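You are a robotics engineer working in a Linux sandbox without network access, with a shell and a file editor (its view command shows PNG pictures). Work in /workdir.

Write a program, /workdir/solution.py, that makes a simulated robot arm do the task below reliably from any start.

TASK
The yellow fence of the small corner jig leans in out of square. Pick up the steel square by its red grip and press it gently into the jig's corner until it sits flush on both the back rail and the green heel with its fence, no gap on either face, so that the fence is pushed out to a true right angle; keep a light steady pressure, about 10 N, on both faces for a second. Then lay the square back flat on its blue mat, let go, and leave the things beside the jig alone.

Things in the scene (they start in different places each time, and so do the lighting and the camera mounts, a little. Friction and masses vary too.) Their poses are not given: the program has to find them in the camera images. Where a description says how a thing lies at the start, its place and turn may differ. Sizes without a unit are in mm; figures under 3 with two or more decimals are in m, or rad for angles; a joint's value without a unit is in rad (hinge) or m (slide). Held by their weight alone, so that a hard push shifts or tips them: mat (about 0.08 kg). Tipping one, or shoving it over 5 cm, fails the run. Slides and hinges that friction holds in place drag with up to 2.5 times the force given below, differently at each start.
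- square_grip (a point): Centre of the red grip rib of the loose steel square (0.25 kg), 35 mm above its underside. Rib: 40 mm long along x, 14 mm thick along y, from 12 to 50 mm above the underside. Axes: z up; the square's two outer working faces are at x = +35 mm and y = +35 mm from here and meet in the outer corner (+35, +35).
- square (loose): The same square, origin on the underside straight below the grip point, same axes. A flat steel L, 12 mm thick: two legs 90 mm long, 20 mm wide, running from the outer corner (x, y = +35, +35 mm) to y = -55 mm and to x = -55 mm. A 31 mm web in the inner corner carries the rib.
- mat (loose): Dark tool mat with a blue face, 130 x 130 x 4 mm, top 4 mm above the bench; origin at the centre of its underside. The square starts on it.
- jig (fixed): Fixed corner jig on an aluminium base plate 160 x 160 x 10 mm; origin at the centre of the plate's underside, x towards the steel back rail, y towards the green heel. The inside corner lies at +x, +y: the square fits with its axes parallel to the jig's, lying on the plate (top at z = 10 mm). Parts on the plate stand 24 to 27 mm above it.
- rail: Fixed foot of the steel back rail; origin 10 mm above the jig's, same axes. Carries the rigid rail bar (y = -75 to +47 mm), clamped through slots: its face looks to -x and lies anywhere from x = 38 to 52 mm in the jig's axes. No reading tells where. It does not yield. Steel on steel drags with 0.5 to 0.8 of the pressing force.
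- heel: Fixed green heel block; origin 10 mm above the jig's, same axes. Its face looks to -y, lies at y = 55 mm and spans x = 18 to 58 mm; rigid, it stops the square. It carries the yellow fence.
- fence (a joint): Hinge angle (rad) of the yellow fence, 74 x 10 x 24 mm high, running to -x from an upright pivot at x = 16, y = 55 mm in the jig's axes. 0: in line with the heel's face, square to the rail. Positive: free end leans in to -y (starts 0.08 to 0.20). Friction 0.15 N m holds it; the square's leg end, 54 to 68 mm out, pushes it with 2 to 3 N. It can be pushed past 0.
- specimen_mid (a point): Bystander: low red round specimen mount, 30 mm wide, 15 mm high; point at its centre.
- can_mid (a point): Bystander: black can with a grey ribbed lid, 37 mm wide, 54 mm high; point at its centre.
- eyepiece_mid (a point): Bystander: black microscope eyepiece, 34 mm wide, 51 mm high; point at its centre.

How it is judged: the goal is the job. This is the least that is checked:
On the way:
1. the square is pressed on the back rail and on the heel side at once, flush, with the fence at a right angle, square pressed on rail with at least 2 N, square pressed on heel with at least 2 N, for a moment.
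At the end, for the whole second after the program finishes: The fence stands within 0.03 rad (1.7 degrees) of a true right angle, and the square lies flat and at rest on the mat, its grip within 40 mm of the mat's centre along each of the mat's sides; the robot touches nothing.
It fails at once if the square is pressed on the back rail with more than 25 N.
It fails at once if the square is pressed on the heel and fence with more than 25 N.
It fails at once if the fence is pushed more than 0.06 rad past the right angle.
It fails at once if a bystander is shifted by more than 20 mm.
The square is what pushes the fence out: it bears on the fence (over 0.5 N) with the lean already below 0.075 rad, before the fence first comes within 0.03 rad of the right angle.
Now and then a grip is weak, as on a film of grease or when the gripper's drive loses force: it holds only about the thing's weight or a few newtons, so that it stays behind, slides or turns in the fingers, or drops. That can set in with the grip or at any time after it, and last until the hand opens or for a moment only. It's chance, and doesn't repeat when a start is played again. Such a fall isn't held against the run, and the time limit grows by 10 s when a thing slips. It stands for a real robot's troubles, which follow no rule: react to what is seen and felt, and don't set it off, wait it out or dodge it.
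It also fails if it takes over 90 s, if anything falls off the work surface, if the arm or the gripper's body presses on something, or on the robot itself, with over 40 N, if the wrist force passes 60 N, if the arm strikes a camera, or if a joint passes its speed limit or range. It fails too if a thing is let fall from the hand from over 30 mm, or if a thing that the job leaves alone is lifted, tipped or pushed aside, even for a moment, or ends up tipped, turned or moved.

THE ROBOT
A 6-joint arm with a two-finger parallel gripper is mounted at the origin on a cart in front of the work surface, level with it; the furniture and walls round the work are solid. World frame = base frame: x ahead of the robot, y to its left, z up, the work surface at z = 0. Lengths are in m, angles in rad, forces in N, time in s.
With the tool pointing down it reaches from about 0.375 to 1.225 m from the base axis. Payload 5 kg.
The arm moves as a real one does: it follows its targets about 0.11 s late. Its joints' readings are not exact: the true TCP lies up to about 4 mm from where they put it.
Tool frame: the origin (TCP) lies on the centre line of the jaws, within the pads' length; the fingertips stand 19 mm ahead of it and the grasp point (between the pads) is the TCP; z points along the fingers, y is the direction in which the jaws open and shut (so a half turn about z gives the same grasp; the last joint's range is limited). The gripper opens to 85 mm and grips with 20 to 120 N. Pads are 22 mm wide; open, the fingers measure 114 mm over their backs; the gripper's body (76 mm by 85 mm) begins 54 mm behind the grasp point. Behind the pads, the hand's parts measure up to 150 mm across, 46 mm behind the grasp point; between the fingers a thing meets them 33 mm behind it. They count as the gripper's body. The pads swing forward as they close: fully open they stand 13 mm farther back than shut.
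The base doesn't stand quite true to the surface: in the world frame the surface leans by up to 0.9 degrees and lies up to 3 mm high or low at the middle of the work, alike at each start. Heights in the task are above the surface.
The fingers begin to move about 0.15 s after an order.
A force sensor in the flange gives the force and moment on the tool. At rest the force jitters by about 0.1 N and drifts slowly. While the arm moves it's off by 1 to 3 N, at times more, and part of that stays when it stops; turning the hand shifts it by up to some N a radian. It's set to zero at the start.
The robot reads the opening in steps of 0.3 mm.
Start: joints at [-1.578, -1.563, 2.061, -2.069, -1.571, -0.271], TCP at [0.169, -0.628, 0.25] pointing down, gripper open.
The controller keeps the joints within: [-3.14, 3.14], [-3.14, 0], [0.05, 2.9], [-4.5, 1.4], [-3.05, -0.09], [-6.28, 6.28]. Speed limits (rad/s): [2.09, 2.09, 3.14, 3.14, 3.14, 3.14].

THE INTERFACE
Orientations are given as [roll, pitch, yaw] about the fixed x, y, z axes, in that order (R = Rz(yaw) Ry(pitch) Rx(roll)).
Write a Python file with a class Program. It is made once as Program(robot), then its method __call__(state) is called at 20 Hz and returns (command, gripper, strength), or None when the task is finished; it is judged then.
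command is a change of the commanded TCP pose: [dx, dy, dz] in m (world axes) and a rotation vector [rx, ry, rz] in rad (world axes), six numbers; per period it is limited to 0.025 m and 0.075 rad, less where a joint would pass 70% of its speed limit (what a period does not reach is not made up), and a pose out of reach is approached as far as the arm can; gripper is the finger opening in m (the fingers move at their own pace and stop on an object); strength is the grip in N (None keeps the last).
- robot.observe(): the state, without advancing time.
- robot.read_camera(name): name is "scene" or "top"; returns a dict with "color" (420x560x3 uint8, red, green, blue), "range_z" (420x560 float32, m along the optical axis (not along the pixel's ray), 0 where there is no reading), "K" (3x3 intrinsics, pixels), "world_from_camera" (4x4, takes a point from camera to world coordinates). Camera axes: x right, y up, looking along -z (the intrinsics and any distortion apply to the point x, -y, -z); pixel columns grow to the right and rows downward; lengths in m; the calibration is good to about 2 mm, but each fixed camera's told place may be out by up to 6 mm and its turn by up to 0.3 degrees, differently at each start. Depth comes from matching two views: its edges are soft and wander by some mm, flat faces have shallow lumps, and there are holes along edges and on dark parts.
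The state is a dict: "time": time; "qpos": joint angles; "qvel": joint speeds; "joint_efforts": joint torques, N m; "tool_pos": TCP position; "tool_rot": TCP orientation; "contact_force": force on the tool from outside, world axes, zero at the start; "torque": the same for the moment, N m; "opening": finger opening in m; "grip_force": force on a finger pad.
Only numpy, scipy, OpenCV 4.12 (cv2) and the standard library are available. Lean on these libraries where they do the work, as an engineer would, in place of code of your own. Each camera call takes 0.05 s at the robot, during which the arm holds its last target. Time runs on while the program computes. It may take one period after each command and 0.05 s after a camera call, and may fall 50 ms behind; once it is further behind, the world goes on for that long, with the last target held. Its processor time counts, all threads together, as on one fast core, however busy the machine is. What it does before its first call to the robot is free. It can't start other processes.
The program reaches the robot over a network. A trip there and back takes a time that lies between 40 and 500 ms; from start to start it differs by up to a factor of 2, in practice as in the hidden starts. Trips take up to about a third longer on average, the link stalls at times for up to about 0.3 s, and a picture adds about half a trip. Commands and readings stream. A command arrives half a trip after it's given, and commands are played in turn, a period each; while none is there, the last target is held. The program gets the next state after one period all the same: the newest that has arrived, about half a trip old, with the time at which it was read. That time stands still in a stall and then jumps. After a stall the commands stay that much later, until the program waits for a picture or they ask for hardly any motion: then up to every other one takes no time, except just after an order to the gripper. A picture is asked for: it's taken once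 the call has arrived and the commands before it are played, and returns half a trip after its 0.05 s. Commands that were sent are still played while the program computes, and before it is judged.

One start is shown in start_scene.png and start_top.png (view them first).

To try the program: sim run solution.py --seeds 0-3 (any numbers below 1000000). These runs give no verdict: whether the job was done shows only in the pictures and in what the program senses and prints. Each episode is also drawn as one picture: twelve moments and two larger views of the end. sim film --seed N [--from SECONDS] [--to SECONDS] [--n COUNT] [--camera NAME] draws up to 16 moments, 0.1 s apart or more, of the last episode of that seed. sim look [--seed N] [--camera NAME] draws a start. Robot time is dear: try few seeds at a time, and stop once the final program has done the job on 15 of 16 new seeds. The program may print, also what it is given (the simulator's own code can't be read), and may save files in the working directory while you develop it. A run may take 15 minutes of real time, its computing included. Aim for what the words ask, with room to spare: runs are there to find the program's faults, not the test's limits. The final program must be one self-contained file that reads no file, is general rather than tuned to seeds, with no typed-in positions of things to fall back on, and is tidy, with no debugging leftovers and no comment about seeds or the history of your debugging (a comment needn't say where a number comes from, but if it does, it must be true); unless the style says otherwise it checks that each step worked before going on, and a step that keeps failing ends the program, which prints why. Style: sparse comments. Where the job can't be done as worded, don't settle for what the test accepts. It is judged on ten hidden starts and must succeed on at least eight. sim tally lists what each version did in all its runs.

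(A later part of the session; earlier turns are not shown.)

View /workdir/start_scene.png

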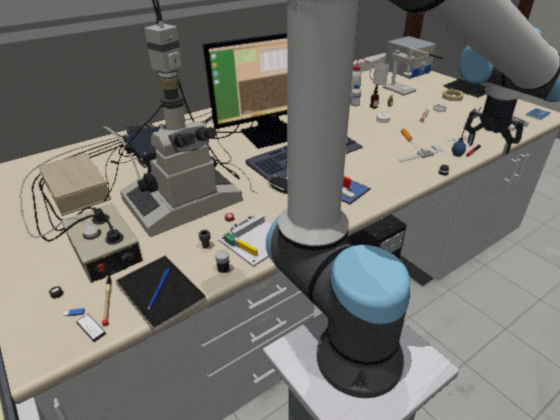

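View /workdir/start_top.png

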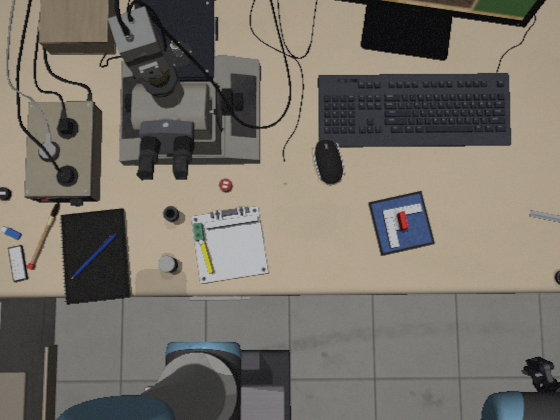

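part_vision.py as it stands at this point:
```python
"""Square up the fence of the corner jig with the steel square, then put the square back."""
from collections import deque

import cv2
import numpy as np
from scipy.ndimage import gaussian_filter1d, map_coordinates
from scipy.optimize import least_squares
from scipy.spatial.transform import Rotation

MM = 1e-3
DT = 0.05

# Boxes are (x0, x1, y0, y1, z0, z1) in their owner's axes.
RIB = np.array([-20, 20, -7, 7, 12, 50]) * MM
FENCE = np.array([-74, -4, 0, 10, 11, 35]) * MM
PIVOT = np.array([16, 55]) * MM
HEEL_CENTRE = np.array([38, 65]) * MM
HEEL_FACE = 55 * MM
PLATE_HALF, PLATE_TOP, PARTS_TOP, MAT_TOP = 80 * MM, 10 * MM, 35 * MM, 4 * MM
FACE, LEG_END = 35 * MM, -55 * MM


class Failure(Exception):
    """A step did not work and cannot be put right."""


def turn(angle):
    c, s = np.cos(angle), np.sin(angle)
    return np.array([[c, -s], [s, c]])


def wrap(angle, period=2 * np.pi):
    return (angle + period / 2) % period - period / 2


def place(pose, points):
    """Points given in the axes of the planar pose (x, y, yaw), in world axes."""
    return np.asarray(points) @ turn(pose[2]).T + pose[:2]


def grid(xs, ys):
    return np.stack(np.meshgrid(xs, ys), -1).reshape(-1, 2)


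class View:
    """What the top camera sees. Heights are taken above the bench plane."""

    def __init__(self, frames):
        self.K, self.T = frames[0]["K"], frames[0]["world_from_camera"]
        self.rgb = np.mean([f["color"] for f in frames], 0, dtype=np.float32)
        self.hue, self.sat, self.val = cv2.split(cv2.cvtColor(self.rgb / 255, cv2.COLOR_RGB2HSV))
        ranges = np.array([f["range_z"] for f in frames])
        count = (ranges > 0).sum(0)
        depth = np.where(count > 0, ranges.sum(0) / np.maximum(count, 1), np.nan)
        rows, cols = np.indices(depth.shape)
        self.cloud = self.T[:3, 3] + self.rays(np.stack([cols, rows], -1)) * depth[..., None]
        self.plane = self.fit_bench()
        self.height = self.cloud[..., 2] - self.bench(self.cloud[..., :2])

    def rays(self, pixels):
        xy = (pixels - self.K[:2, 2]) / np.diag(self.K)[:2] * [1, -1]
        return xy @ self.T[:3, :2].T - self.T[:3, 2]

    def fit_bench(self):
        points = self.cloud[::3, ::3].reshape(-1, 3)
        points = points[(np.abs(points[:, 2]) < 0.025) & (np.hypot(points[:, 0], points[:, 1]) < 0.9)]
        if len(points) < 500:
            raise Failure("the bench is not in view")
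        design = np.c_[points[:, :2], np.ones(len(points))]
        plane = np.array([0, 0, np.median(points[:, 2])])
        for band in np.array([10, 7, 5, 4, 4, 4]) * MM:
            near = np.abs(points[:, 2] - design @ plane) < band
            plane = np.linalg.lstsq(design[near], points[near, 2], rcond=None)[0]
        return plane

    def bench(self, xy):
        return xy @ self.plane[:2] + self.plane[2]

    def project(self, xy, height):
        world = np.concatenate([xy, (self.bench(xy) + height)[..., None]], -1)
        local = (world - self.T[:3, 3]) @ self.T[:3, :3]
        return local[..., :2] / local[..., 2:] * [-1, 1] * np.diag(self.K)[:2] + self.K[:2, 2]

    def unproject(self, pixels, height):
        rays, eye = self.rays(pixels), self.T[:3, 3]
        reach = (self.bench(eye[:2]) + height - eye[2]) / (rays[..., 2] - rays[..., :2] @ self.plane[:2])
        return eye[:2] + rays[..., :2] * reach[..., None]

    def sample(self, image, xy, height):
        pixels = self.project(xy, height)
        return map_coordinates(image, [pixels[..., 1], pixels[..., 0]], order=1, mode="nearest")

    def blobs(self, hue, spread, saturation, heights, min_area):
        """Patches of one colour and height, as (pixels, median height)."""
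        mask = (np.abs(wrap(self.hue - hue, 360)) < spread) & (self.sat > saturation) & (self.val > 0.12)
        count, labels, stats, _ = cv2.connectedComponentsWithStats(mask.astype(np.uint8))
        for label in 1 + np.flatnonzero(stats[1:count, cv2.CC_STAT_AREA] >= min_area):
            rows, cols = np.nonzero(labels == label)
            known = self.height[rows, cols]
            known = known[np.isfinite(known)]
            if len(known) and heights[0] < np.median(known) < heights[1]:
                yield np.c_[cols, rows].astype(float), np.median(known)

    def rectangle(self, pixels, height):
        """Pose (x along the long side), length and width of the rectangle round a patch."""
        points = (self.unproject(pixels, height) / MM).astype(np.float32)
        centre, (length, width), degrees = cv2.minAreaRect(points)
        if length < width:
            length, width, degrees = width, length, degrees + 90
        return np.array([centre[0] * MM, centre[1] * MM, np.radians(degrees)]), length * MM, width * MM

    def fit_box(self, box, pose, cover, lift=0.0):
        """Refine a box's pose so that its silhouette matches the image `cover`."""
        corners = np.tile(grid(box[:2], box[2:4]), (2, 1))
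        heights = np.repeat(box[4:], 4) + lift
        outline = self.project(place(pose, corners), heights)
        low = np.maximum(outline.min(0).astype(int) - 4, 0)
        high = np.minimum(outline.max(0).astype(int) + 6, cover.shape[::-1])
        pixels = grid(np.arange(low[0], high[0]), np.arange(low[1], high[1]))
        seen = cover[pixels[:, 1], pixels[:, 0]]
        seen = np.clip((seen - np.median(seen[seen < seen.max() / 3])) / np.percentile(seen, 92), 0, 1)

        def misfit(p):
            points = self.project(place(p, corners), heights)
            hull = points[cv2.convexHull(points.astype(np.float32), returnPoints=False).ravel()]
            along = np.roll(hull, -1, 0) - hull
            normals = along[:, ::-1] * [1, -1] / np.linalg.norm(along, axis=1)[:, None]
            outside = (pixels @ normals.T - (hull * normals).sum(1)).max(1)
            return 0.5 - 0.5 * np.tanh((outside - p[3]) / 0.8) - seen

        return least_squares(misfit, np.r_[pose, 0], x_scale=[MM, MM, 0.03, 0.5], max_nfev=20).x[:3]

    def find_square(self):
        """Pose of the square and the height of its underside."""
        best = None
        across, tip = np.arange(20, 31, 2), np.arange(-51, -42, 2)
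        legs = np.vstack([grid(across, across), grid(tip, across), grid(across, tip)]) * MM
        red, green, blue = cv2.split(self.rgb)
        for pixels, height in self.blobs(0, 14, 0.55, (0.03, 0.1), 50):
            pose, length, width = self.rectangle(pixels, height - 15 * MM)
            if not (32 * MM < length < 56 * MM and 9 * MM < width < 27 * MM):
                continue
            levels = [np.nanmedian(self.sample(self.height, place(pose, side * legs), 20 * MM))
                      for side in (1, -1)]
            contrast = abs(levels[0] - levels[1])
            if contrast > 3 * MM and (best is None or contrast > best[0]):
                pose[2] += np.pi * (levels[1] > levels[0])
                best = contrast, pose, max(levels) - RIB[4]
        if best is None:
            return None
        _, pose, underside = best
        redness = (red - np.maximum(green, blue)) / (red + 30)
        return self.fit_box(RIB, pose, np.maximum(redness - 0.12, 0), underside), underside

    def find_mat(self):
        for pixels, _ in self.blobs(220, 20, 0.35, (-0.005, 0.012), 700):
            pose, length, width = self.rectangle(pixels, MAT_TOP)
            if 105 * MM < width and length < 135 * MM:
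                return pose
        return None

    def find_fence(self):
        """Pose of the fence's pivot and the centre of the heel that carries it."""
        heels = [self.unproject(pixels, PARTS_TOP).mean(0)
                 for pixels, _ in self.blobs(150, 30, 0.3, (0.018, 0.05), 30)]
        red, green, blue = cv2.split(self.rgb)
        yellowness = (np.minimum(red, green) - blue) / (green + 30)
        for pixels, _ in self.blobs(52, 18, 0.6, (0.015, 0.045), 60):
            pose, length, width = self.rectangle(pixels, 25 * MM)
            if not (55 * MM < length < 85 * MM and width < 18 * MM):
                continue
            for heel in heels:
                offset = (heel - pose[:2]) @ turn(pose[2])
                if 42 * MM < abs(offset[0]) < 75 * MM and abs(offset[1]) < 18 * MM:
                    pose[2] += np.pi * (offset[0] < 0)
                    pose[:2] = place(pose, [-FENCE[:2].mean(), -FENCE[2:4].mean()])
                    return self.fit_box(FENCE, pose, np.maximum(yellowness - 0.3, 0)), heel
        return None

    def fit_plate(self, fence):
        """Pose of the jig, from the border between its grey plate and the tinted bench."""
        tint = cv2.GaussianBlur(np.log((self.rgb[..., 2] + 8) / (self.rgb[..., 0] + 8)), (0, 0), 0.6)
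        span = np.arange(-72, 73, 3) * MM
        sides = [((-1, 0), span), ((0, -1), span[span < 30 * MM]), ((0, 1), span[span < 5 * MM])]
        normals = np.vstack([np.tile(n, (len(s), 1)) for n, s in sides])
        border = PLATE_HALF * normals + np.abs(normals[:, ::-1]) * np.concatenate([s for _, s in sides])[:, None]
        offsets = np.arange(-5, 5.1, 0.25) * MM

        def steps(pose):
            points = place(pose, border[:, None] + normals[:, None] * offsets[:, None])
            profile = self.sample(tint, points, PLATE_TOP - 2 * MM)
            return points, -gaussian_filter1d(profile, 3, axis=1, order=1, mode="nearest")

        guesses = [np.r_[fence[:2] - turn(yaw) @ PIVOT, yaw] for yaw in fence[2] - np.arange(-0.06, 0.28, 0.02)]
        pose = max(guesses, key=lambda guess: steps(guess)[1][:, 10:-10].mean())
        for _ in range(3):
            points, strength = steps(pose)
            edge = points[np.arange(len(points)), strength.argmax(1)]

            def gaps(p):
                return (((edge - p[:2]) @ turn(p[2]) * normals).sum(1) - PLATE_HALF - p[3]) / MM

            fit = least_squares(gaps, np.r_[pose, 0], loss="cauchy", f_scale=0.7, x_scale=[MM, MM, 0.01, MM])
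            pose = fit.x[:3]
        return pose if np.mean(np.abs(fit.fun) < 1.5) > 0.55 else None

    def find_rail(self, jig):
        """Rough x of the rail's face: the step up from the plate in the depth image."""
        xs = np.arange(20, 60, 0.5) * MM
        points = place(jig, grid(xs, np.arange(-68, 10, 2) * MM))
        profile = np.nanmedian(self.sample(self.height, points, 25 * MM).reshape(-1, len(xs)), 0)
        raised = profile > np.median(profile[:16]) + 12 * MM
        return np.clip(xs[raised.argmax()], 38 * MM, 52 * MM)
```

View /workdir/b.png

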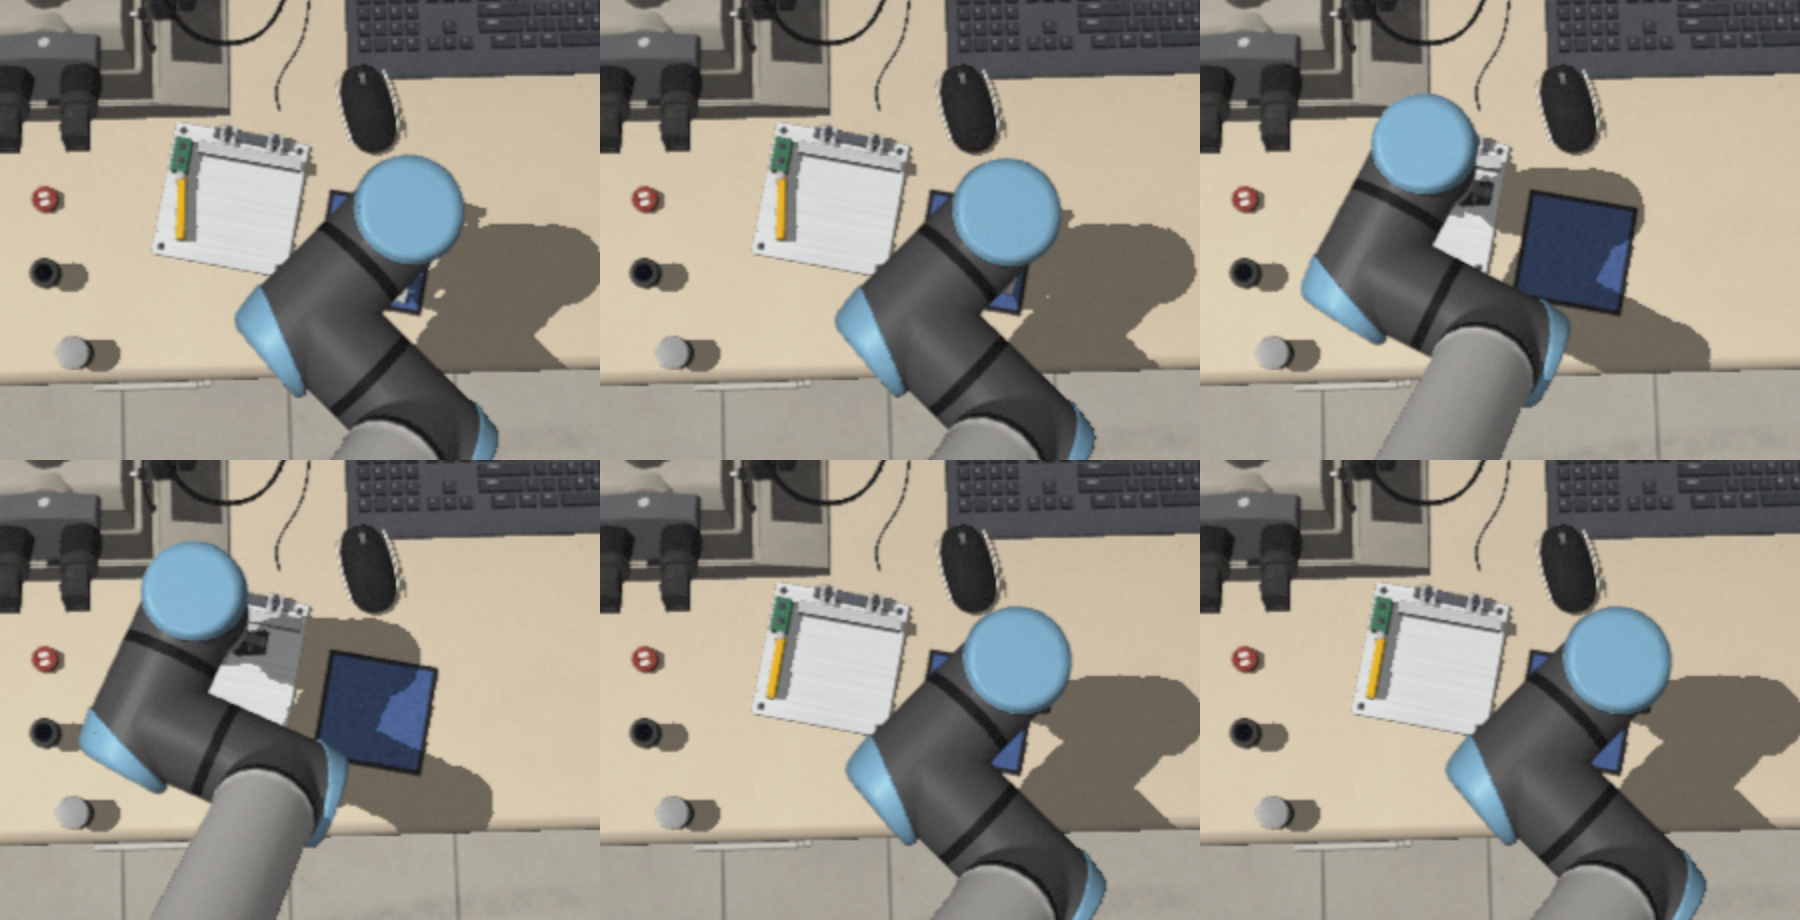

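```bash
cd /workdir; python3 - <<'E'
s=open('part_vision.py').read()
a=s.index("    def find_square");b=s.index("    def find_mat")
s=s[:a]+'''    def find_square(self, last_yaw=None):
        """Pose of the square and the height of its underside."""
        across, tip = np.arange(20, 31, 2), np.arange(-51, -42, 2)
        legs = np.vstack([grid(across, across), grid(tip, across), grid(across, tip)]) * MM
        red, green, blue = cv2.split(self.rgb)
        redness = np.maximum((red - np.maximum(green, blue)) / (red + 30) - 0.12, 0)
        for pixels, height in self.blobs(0, 14, 0.55, (0.03, 0.09), 50):
            pose, length, width = self.rectangle(pixels, height - 15 * MM)
            if not (32 * MM < length < 56 * MM and 9 * MM < width < 30 * MM):
                continue
            underside = height - RIB_SEEN_HEIGHT
            if last_yaw is None:
                ahead, behind = (np.nanmedian(self.sample(self.height, place(pose, side * legs), 16 * MM))
                                 for side in (1, -1))
                if not abs(ahead - behind) > 4 * MM:
                    continue
                pose[2] += np.pi * (behind > ahead)
            else:
                pose[2] = last_yaw + wrap(pose[2] - last_yaw, np.pi)
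            return self.fit_box(RIB, pose, redness, underside), underside
        return None

'''+s[b:]
s=s.replace('"""Pose of the fence\'s pivot and the centre of the heel that carries it."""','"""Pose of the fence at its pivot, the end next to the green heel."""')
s=s.replace("np.maximum(yellowness - 0.3, 0)), heel","np.maximum(yellowness - 0.3, 0))")
a=s.index("# Boxes are");b=s.index("def turn")
s=s[:a]+'''# Boxes are (x0, x1, y0, y1, z0, z1) in their owner's axes.
RIB = np.array([-20, 20, -7, 7, 12, 50]) * MM
FENCE = np.array([-72, -2, 0, 10, 11, 35]) * MM
RIB_SEEN_HEIGHT = 43 * MM  # the depth image rounds off the narrow rib
PIVOT = np.array([16, 55]) * MM
FENCE_LENGTH, HEEL_FACE, SQUARE_FACE = 74 * MM, 55 * MM, 35 * MM
SQUARE_MIDDLE = -10 * MM  # middle of either working face, from the grip
PLATE_HALF, PLATE_TOP, PARTS_TOP = 80 * MM, 10 * MM, 35 * MM
MAT_HALF, MAT_TOP = 65 * MM, 4 * MM

GRASP_HEIGHT = 40 * MM  # TCP above the square's underside
CARRY_HEIGHT = 55 * MM  # underside above the bench
CLEAR_HEIGHT = 115 * MM  # empty hand above the bench
LIGHT_GRIP, FIRM_GRIP = 20.0, 100.0
PRESS = 10.0
LEAN_LIMIT = 0.02
TIME_LIMIT = 90.0

# Vectors over the three pushing directions: to the rail, to the heel, down.
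RAIL, HEEL, DOWN = range(3)
CONTACT_STIFFNESS = np.array([7.0, 9.0, 13.0]) / MM  # force per commanded travel
ARM_STIFFNESS = np.array([10.0, 16.0, 24.0]) / MM  # force per lag of the TCP behind its target
YAW_STIFFNESS = 55.0
SENSOR_LEVER = 0.30  # from the force sensor down to the square's working faces


class Failure(Exception):
    """The job cannot go on."""


class Lost(Exception):
    """The square is not in the hand and has to be looked for."""


class Unseated(Exception):
    """The square did not answer a push as a firmly held one would."""


'''+s[b:]
s=s.replace('''def grid(xs''','''def local(pose, points):
    return (points - pose[:2]) @ turn(pose[2])


def grid(xs''')
s=s.replace("""        local = (world - self.T[:3, 3]) @ self.T[:3, :3]
        return local[..., :2] / local[..., 2:]""","""        camera = (world - self.T[:3, 3]) @ self.T[:3, :3]
        return camera[..., :2] / camera[..., 2:]""")
s=s.replace("(heel - pose[:2]) @ turn(pose[2])","local(pose, heel)").replace("(((edge - p[:2]) @ turn(p[2]) * normals)","((local(p, edge) * normals)")
open('part_vision.py','w').write(s)
E
cat > part_ctrl.py <<'E'


class Program:
    """Each step is a generator that updates the hand's target and yields once per period."""

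    def __init__(self, robot):
        self.robot = robot
        self.steps = self.run()
        self.state = None
        self.recent = deque(maxlen=4)
        self.trail = deque(maxlen=30)
        self.lags = deque([0.5], maxlen=40)
        self.opening, self.strength = 0.085, LIGHT_GRIP
        self.holding = False
        self.tilt = Rotation.identity()
        self.square_yaw = None
        self.pressed = False

    def __call__(self, state):
        if self.state is None:
            self.home, self.home_yaw = np.array(state["tool_pos"]), state["tool_rot"][2]
            self.target, self.yaw = self.home.copy(), self.home_yaw
            self.sent, self.sent_rot = self.home.copy(), Rotation.from_euler("xyz", state["tool_rot"])
        self.state = state
        self.recent.append(np.r_[state["contact_force"], state["torque"]])
        self.track_lag()
        try:
            next(self.steps)
        except StopIteration:
            return None
        except Failure as reason:
            print(f"Stopped: {reason}")
            return None
        rot = self.tilt * Rotation.from_euler("xyz", [np.pi, 0, self.yaw])
        command = np.r_[self.target - self.sent, (rot * self.sent_rot.inv()).as_rotvec()]
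        self.sent, self.sent_rot = self.target.copy(), rot
        self.trail.appendleft(self.sent)
        return command, self.opening, self.strength

    # Motion

    def track_lag(self):
        """On fast moves, note how old the target is that the readings show."""
        if len(self.trail) > 12 and np.linalg.norm(self.trail[0] - self.trail[1]) > 4 * MM:
            misses = np.linalg.norm(np.array(self.trail) - self.state["tool_pos"], axis=1)
            self.lags.append(np.clip((misses.argmin() + 1) * DT, 0.2, 1.0))

    def tick(self):
        yield
        if self.holding and self.state["opening"] < 8 * MM:
            raise Lost("the square left the fingers")

    def wait(self, seconds, done=lambda: False):
        end = self.state["time"] + seconds
        while self.state["time"] < end and not done():
            yield from self.tick()
        return done()

    def settle(self):
        yield from self.wait(np.median(self.lags) + 0.25)

    def move(self, goal, yaw=None, speed=0.3):
        start, start_yaw = self.target, self.yaw
        swing = 0.0 if yaw is None else yaw - start_yaw
        distance = np.linalg.norm(goal - start)
        duration = max(1.5 * distance / speed, 1.5 * abs(swing) / 1.2, np.sqrt(6 * distance / 0.9), DT)
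        for u in np.linspace(0, 1, int(np.ceil(duration / DT)) + 1)[1:]:
            share = u * u * (3 - 2 * u)
            self.target, self.yaw = start + share * (goal - start), start_yaw + share * swing
            yield from self.tick()

    def arrive(self):
        """Wait for the free hand to reach its target, making up any shortfall."""
        for _ in range(3):
            yield from self.settle()
            if (yield from self.wait(1.0, lambda: np.linalg.norm(self.state["tool_pos"] - self.target) < MM)):
                return
            goal, self.target = self.target, np.array(self.state["tool_pos"])
            self.sent = self.target.copy()
            yield from self.move(goal, speed=0.05)
        raise Failure("the arm does not reach its target")

    def point(self, xy, height):
        return np.r_[xy, xy @ self.plane[:2] + self.plane[2] + height]

    def height(self, position):
        return position[2] - self.point(position[:2], 0)[2]

    def go_to_height(self, height, speed=0.15):
        yield from self.move(self.point(self.target[:2], height), speed=speed)

    def shift(self, rail=0.0, heel=0.0, down=0.0, yaw=0.0):
        yield from self.move(self.target + self.axes @ [rail, heel, down], self.yaw + yaw)

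    # Touch

    def tare(self):
        yield from self.arrive()
        self.zero = np.mean(self.recent, 0)
        self.sag = self.target - self.state["tool_pos"]

    def load(self, samples=1):
        """Push in each direction, and the moment on the hand about the vertical.

        Side forces come from the moments, which are far steadier than the force readings.
        """
        wrench = np.mean(list(self.recent)[-samples:], 0) - self.zero
        force, moment = wrench[:3] @ self.axes, wrench[3:] @ self.axes
        return np.array([moment[HEEL] / SENSOR_LEVER, -moment[RAIL] / SENSOR_LEVER, -force[DOWN]]), -moment[DOWN]

    def reached(self, axis):
        return (self.state["tool_pos"] + self.sag) @ self.axes[:, axis]

    def creep(self, axis, reach, cap):
        """Advance by up to `reach`, yielding the push felt in each period.

        The target leads the last reported position only by so much that a rigid stop
        would take about `cap` newtons, however late the readings are.
        """
        direction = self.axes[:, axis]
        end = self.target @ direction + reach
        overtime = 0.0
        while overtime < np.median(self.lags) + 0.2:
            push = self.load()[0]
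            lead = (cap - push[axis]) / CONTACT_STIFFNESS[axis] + push[axis] / ARM_STIFFNESS[axis]
            here = self.target @ direction
            step = np.clip(self.reached(axis) + lead - here, 0.3 * MM * DT, 10 * MM * DT)
            overtime += DT * (here + step >= end)
            self.target = self.target + direction * min(step, end - here)
            yield push

    def touch_down(self, level):
        """Lower the square to a surface. Returns how much earlier than expected it touched."""
        expected = level + GRASP_HEIGHT
        yield from self.tare()
        # A square that hangs low is pushed back up in the light grip, which bounds the force.
        free = self.height(self.target)
        while self.height(self.target) > expected + 3 * MM:
            if self.load()[0][DOWN] > 8:
                return free - expected
            free = self.height(self.state["tool_pos"])
            room = self.height(self.target) - expected - 2.5 * MM
            self.target = self.target - [0, 0, min(room, 1.25 * MM, 0.3 * MM + 0.2 * room)]
            yield from self.tick()
        for push in self.creep(DOWN, self.height(self.target) - expected + 5 * MM, cap=12):
            if push[DOWN] < 2.5:
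                free = self.height(self.state["tool_pos"] + self.sag)
            elif push[DOWN] > 6:
                return free - expected
            yield from self.tick()
        return -np.inf

    # Hand

    def close(self):
        self.opening, self.strength = 0.0, LIGHT_GRIP
        yield from self.wait(2.0, lambda: self.state["grip_force"] > 5 and self.state["opening"] < 17 * MM)
        yield from self.wait(0.25)
        if not 10 * MM < self.state["opening"] < 17 * MM:
            raise Lost("the fingers did not close on the rib")
        self.holding = True

    def release(self, opening):
        self.holding, self.opening = False, opening
        if not (yield from self.wait(3.0, lambda: self.state["opening"] > opening - 2 * MM)):
            raise Failure("the fingers do not open")

    def park(self):
        yield from self.go_to_height(max(CLEAR_HEIGHT, self.height(self.target)))
        yield from self.move(self.home, np.clip(self.yaw, self.home_yaw - 2, self.home_yaw + 2), speed=0.4)
        yield from self.wait(0.15)

    # Sight

    def look(self, read):
        for _ in range(3):
            found = read(View([self.robot.read_camera("top") for _ in range(2)]))
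            self.state = self.robot.observe()
            if found is None:
                return
        raise Failure(f"cannot find the {found}")

    def read_layout(self, view):
        """Returns the name of what is missing from the view, if anything."""
        fence = view.find_fence()
        self.jig = None if fence is None else view.fit_plate(fence)
        if self.jig is None:
            return "jig"
        self.rail = view.find_rail(self.jig)
        # The camera's height is less certain than the bench's, so its reading counts half.
        self.plane = view.plane - [0, 0, view.bench(self.jig[:2]) / 2]
        self.tilt = Rotation.from_rotvec([self.plane[1], -self.plane[0], 0])
        self.axes = (self.tilt * Rotation.from_euler("z", self.jig[2])).as_matrix() * [1, 1, -1]
        self.mat = view.find_mat()
        return "mat" if self.mat is None else self.read_progress(view)

    def read_progress(self, view):
        fence, square, mat = view.find_fence(), view.find_square(self.square_yaw), view.find_mat()
        if fence is None or square is None:
            return "fence" if fence is None else "square standing upright"
        self.lean = wrap(fence[2] - self.jig[2])
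        self.square, self.underside = square
        if mat is not None:
            self.mat = mat
        return None

    def lies_over(self, pose, half_width):
        return np.abs(local(pose, self.square[:2])).max() < half_width

    # The job

    def pick_up(self):
        in_jig = self.lies_over(self.jig, PLATE_HALF)
        level = PLATE_TOP if in_jig else MAT_TOP if self.lies_over(self.mat, MAT_HALF) else 0.0
        if abs(self.underside - level) > 5 * MM:
            level = max(self.underside, 0.0)
        swing = wrap(self.jig[2] - self.square[2])
        yaw = self.home_yaw + wrap(self.square[2] + swing / 2 - self.home_yaw, np.pi) - swing / 2
        self.square_yaw, self.grip_turn = self.square[2], yaw - self.square[2]
        self.opening = (40 if in_jig else 54) * MM
        yield from self.move(self.point(self.square[:2], CLEAR_HEIGHT), yaw, speed=0.4)
        yield from self.go_to_height(level + GRASP_HEIGHT + 8 * MM, speed=0.1)
        yield from self.tare()
        for push in self.creep(DOWN, 8 * MM, cap=28):
            if push[DOWN] > 6:
                raise Lost("the fingers came down on something")
            yield from self.tick()
        yield from self.close()

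    def carry(self, xy, square_yaw):
        yield from self.go_to_height(CARRY_HEIGHT + GRASP_HEIGHT, speed=0.1)
        yield from self.wait(0.3)
        yaw = self.yaw + wrap(square_yaw + self.grip_turn - self.yaw)
        for _ in self.move(self.point(xy, CARRY_HEIGHT + GRASP_HEIGHT), yaw, speed=0.2):
            yield
            self.square_yaw = self.state["tool_rot"][2] - self.grip_turn
        self.square_yaw = square_yaw

    def regrip(self):
        """Let the square settle flat on the plate and take it again."""
        yield from self.release(24 * MM)
        yield from self.go_to_height(PLATE_TOP + GRASP_HEIGHT, speed=0.04)
        yield from self.arrive()
        yield from self.close()
        yield from self.shift(down=-3 * MM)

    def land_on_plate(self):
        early = yield from self.touch_down(PLATE_TOP)
        if early > 15 * MM:
            yield from self.release(30 * MM)
            raise Lost("the square hung far out of the fingers")
        if not -4 * MM < early < 2 * MM:
            raise Unseated("the square met the plate at the wrong height")
        # Skimming the plate keeps its drag out of the readings.
        self.strength = FIRM_GRIP
        yield from self.go_to_height(PLATE_TOP + GRASP_HEIGHT + early + 0.6 * MM)
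        yield from self.tare()

    def check_grip(self):
        if self.state["grip_force"] < FIRM_GRIP / 3 or self.state["opening"] > 16 * MM:
            raise Unseated("the grip gave way")

    def check_rail(self, push):
        """The rail does not yield, so if it seems to, the square is sliding in the fingers."""
        self.check_grip()
        if self.target @ self.axes[:, RAIL] - push[RAIL] / CONTACT_STIFFNESS[RAIL] > self.rail_touch + 1.2 * MM:
            raise Unseated("the square slid in the fingers")

    def meet_rail(self):
        self.rail_touch = self.reached(RAIL)
        for push in self.creep(RAIL, 40 * MM, cap=10):
            self.check_grip()
            if push[RAIL] > 5:
                return
            if push[RAIL] < 1:
                self.rail_touch = self.reached(RAIL)
            elif self.reached(RAIL) > self.rail_touch + 2.5 * MM:
                raise Unseated("the square slid in the fingers")
            yield from self.tick()
        raise Unseated("the rail was not felt")

    def align_on_rail(self):
        """Turn the square until the rail bears on the middle of its face."""
        for _ in range(8):
            yield from self.settle()
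            push, twist = self.load(3)
            self.check_rail(push)
            excess = twist + SQUARE_FACE * push[HEEL] - SQUARE_MIDDLE * push[RAIL]
            flush = push[RAIL] > 5 and abs(excess) < 18 * MM * push[RAIL]
            yield from self.shift(rail=((2 if flush else 8) - push[RAIL]) / CONTACT_STIFFNESS[RAIL],
                                  yaw=np.clip(excess / YAW_STIFFNESS, -0.008, 0.008))
            if flush:
                yield from self.settle()
                return
        raise Unseated("the square does not come flush with the rail")

    def push_out_fence(self):
        """Slide along the rail until the push exceeds what the fence's and the rail's drag explain."""
        gap = HEEL_FACE - SQUARE_FACE - local(self.jig, self.target[:2])[1]
        for push in self.creep(HEEL, gap + 15 * MM, cap=14.5):
            self.check_rail(push)
            if push[HEEL] > 8.2 + 0.8 * np.clip(push[RAIL], 0, 5):
                return
            self.target = self.target + self.axes[:, RAIL] * DT * (2 - push[RAIL]) / CONTACT_STIFFNESS[RAIL]
            yield from self.tick()
        raise Unseated("the heel was not felt")

    def press_corner(self):
        for _ in range(10):
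            yield from self.settle()
            push = self.load(3)[0]
            self.check_rail(push)
            error = PRESS - push[:2]
            if np.abs(error).max() > 1:
                yield from self.shift(*np.clip(0.9 * error / CONTACT_STIFFNESS[:2], -MM, MM))
            elif not (yield from self.wait(1.2, lambda: np.abs(self.load(2)[0][:2] - PRESS).max() > 2)):
                print(f"Held {push[RAIL]:.1f} N on the rail and {push[HEEL]:.1f} N on the heel and fence.")
                return
        raise Unseated("the pressure does not hold steady")

    def square_fence(self):
        intrusion = FENCE_LENGTH * np.sin(max(self.lean, 0))
        spot = [self.rail - SQUARE_FACE - 16 * MM, HEEL_FACE - SQUARE_FACE - intrusion - 12 * MM]
        yield from self.carry(place(self.jig, spot), self.jig[2])
        for _ in range(4):
            try:
                yield from self.land_on_plate()
                yield from self.meet_rail()
                yield from self.align_on_rail()
                yield from self.push_out_fence()
                yield from self.press_corner()
            except Unseated as reason:
                print(f"Taking a new grip: {reason}.")
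                yield from self.shift(rail=-4 * MM, heel=-3 * MM)
                yield from self.regrip()
            else:
                self.pressed = True
                yield from self.shift(rail=-3 * MM, heel=-3 * MM, down=-0.5 * MM)
                yield from self.shift(rail=-9 * MM, heel=-9 * MM, down=-1.5 * MM)
                self.strength = LIGHT_GRIP
                return
        yield from self.lay_down()
        yield from self.park()
        raise Failure("the square could not be seated in the corner")

    def lay_down(self):
        yaw = self.square_yaw + wrap(self.mat[2] - self.square_yaw, np.pi / 2)
        yield from self.carry(place(np.r_[self.mat[:2], yaw], [8 * MM, 8 * MM]), yaw)
        if (yield from self.touch_down(MAT_TOP)) < -4 * MM:
            print("The mat was not felt; the next look will tell how the square lies.")
        yield from self.shift(down=-0.3 * MM)
        yield from self.release(44 * MM)

    def run(self):
        yield from self.look(self.read_layout)
        for _ in range(5):
            try:
                yield from self.pick_up()
                if not self.pressed:
                    yield from self.square_fence()
                yield from self.lay_down()
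            except Lost as reason:
                print(f"Looking for the square again: {reason}.")
                self.holding = False
            yield from self.park()
            yield from self.look(self.read_progress)
            if not self.pressed:
                continue
            if self.lean > LEAN_LIMIT and self.state["time"] < TIME_LIMIT - 35:
                self.pressed = False
            elif self.lies_over(self.mat, 28 * MM) and abs(self.underside - MAT_TOP) < 6 * MM:
                if abs(self.lean) > LEAN_LIMIT:
                    raise Failure(f"the fence still leans by {self.lean:.3f} rad")
                print(f"Done: the fence leans by {self.lean:.3f} rad and the square is back on its mat.")
                return
        raise Failure("the square keeps getting away")
E
python3 - <<'E'
s=open('/workdir/part_ctrl.py').read()
s=s.replace("yield from self.look(","self.look(")
open('/workdir/part_ctrl.py','w').write(s)
E
cat > part_log.py <<'E'


import pickle
_P=Program
class Program(_P):
    def __init__(s,r):
        super().__init__(r); s.log=[]; s.tag=''; s.views=[]
    def read_progress(s,v):
        r=super().read_progress(v); s.views.append(v.rgb.astype(np.uint8))
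        if r is None: print('  t=%.1f jig'%s.state['time'],s.jig.round(4),'lean %.3f rail %.1f'%(s.lean,s.rail*1e3),'sq in mat',(local(s.mat,s.square[:2])*1e3).round(1),'yaw %.2f under %.1f lag %.2f'%(wrap(s.square[2]),s.underside*1e3,np.median(s.lags)))
        return r
    def touch_down(s,l):
        e=yield from super().touch_down(l); print('  t=%.1f early %.2f'%(s.state['time'],e*1e3)); return e
    def press_corner(s):
        yield from super().press_corner()
        q=local(s.jig,s.state['tool_pos'][:2])*1e3
        pk=np.max([l['push'] for l in s.log if l['tag'] in('meet_rail','align_on_rail','push_out_fence','press_corner')],0)
        print('  t=%.1f corner err %.1f %.1f dyaw %.4f twist %.2f Fz %.1f peaks'%(s.state['time'],q[0]-s.rail*1e3+35,q[1]-20,wrap(s.yaw-s.grip_turn-s.jig[2]),s.load(3)[1],s.load(3)[0][2]),pk.round(1))
    def __call__(s,st):
        r=super().__call__(st)
        g=s.steps;names=[]
        while g is not None and hasattr(g,'gi_code'): names.append(g.gi_code.co_name); g=g.gi_yieldfrom
        names=[n for n in names if n not in('run','square_fence','lay_down','tick','wait','move','settle','shift','arrive','tare','go_to_height','land_on_plate')]
        s.log.append(dict(st,tag=names[0] if names else '-',p=s.target.copy(),yaw=s.yaw,push=s.load()[0] if hasattr(s,'zero') else np.zeros(3)))
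        if r is None or (st['time']>85 and len(s.log)%40==0): s.dump()
        return r
    def dump(s):
        n='data/r%d.pkl'%int(s.jig[0]*1e4); pickle.dump((s.log,s.jig,s.views),open(n,'wb')); print('  ',n)
E
cat > mk.sh <<'E'
cat part_vision.py part_ctrl.py > solution.py; cat solution.py part_log.py > dev.py
E
sh mk.sh
cat solution.py > fuse.py; cat >> fuse.py <<'E'
_P=Program
class Program(_P):
    def run(s):
        s.look(s.read_layout)
        yield from s.pick_up()
        yield from s.go_to_height(.06); yield from s.tare()
        yield from s.go_to_height(.046); yield from s.settle()
        print(s.state['opening'],s.state['grip_force'])
        for i in range(70):
            s.target=s.target-[0,0,.0001]; yield
            if i%5==0: print(round(s.height(s.state['tool_pos'])*1e3,2),round(s.height(s.target)*1e3,2),s.load()[0].round(1),round(s.state['grip_force']))
            if s.load()[0][2]>42: break
        yield from s.settle();print(s.load()[0].round(1))
E
sim run fuse.py --seeds 1; sim run dev.py --seeds 0
```

```text
seed 1: stopped at 10.12 s: the force at the wrist passed 60 N (10.12 s, 0.07 s of it while the program computed)
  peaks (forces smoothed over 0.04 s; joint_speed as a share of its limit): {'wrist_N': 60.11, 'joint_speed': 0.33}
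  printed:
    0.0136 22.04359620809555
    45.87 45.9 [-0.1  0.   0.9] 22
    45.78 45.4 [-0.   0.   0.9] 22
    45.33 44.9 [-0.1  0.   1.2] 22
    44.83 44.4 [-0.   0.   1.2] 22
    44.32 43.9 [0.4 0.1 2.3] 22
    44.17 43.4 [10.5 -7.4 27.1] 26
seed 1 drawn, picture: /workdir/pics/film_9_1.png
1 run
seed 0: ran (94.12 s, 0.12 s of it while the program computed)
  peaks (forces smoothed over 0.04 s; joint_speed as a share of its limit): {'wrist_N': 28.01, 'joint_speed': 0.32}
  printed:
      t=0.0 jig [ 0.609  -0.0836  5.981 ] lean 0.085 rail 48.0 sq in mat [ 17.7 -17. ] yaw -0.11 under 3.3 lag 0.50
      t=14.3 early 0.51
    Taking a new grip: the pressure does not hold steady.
      t=42.6 early 0.35
    Taking a new grip: the square slid in the fingers.
      t=60.3 early -inf
    Taking a new grip: the square met the plate at the wrong height.
      t=65.0 early 0.36
    Taking a new grip: the pressure does not hold steady.
       data/r6089.pkl
       data/r6089.pkl
      t=89.0 early 0.42
       data/r6089.pkl
    Stopped: the square could not be seated in the corner
       data/r6089.pkl
seed 0 drawn, picture: /workdir/pics/film_10_0.png
1 run
```

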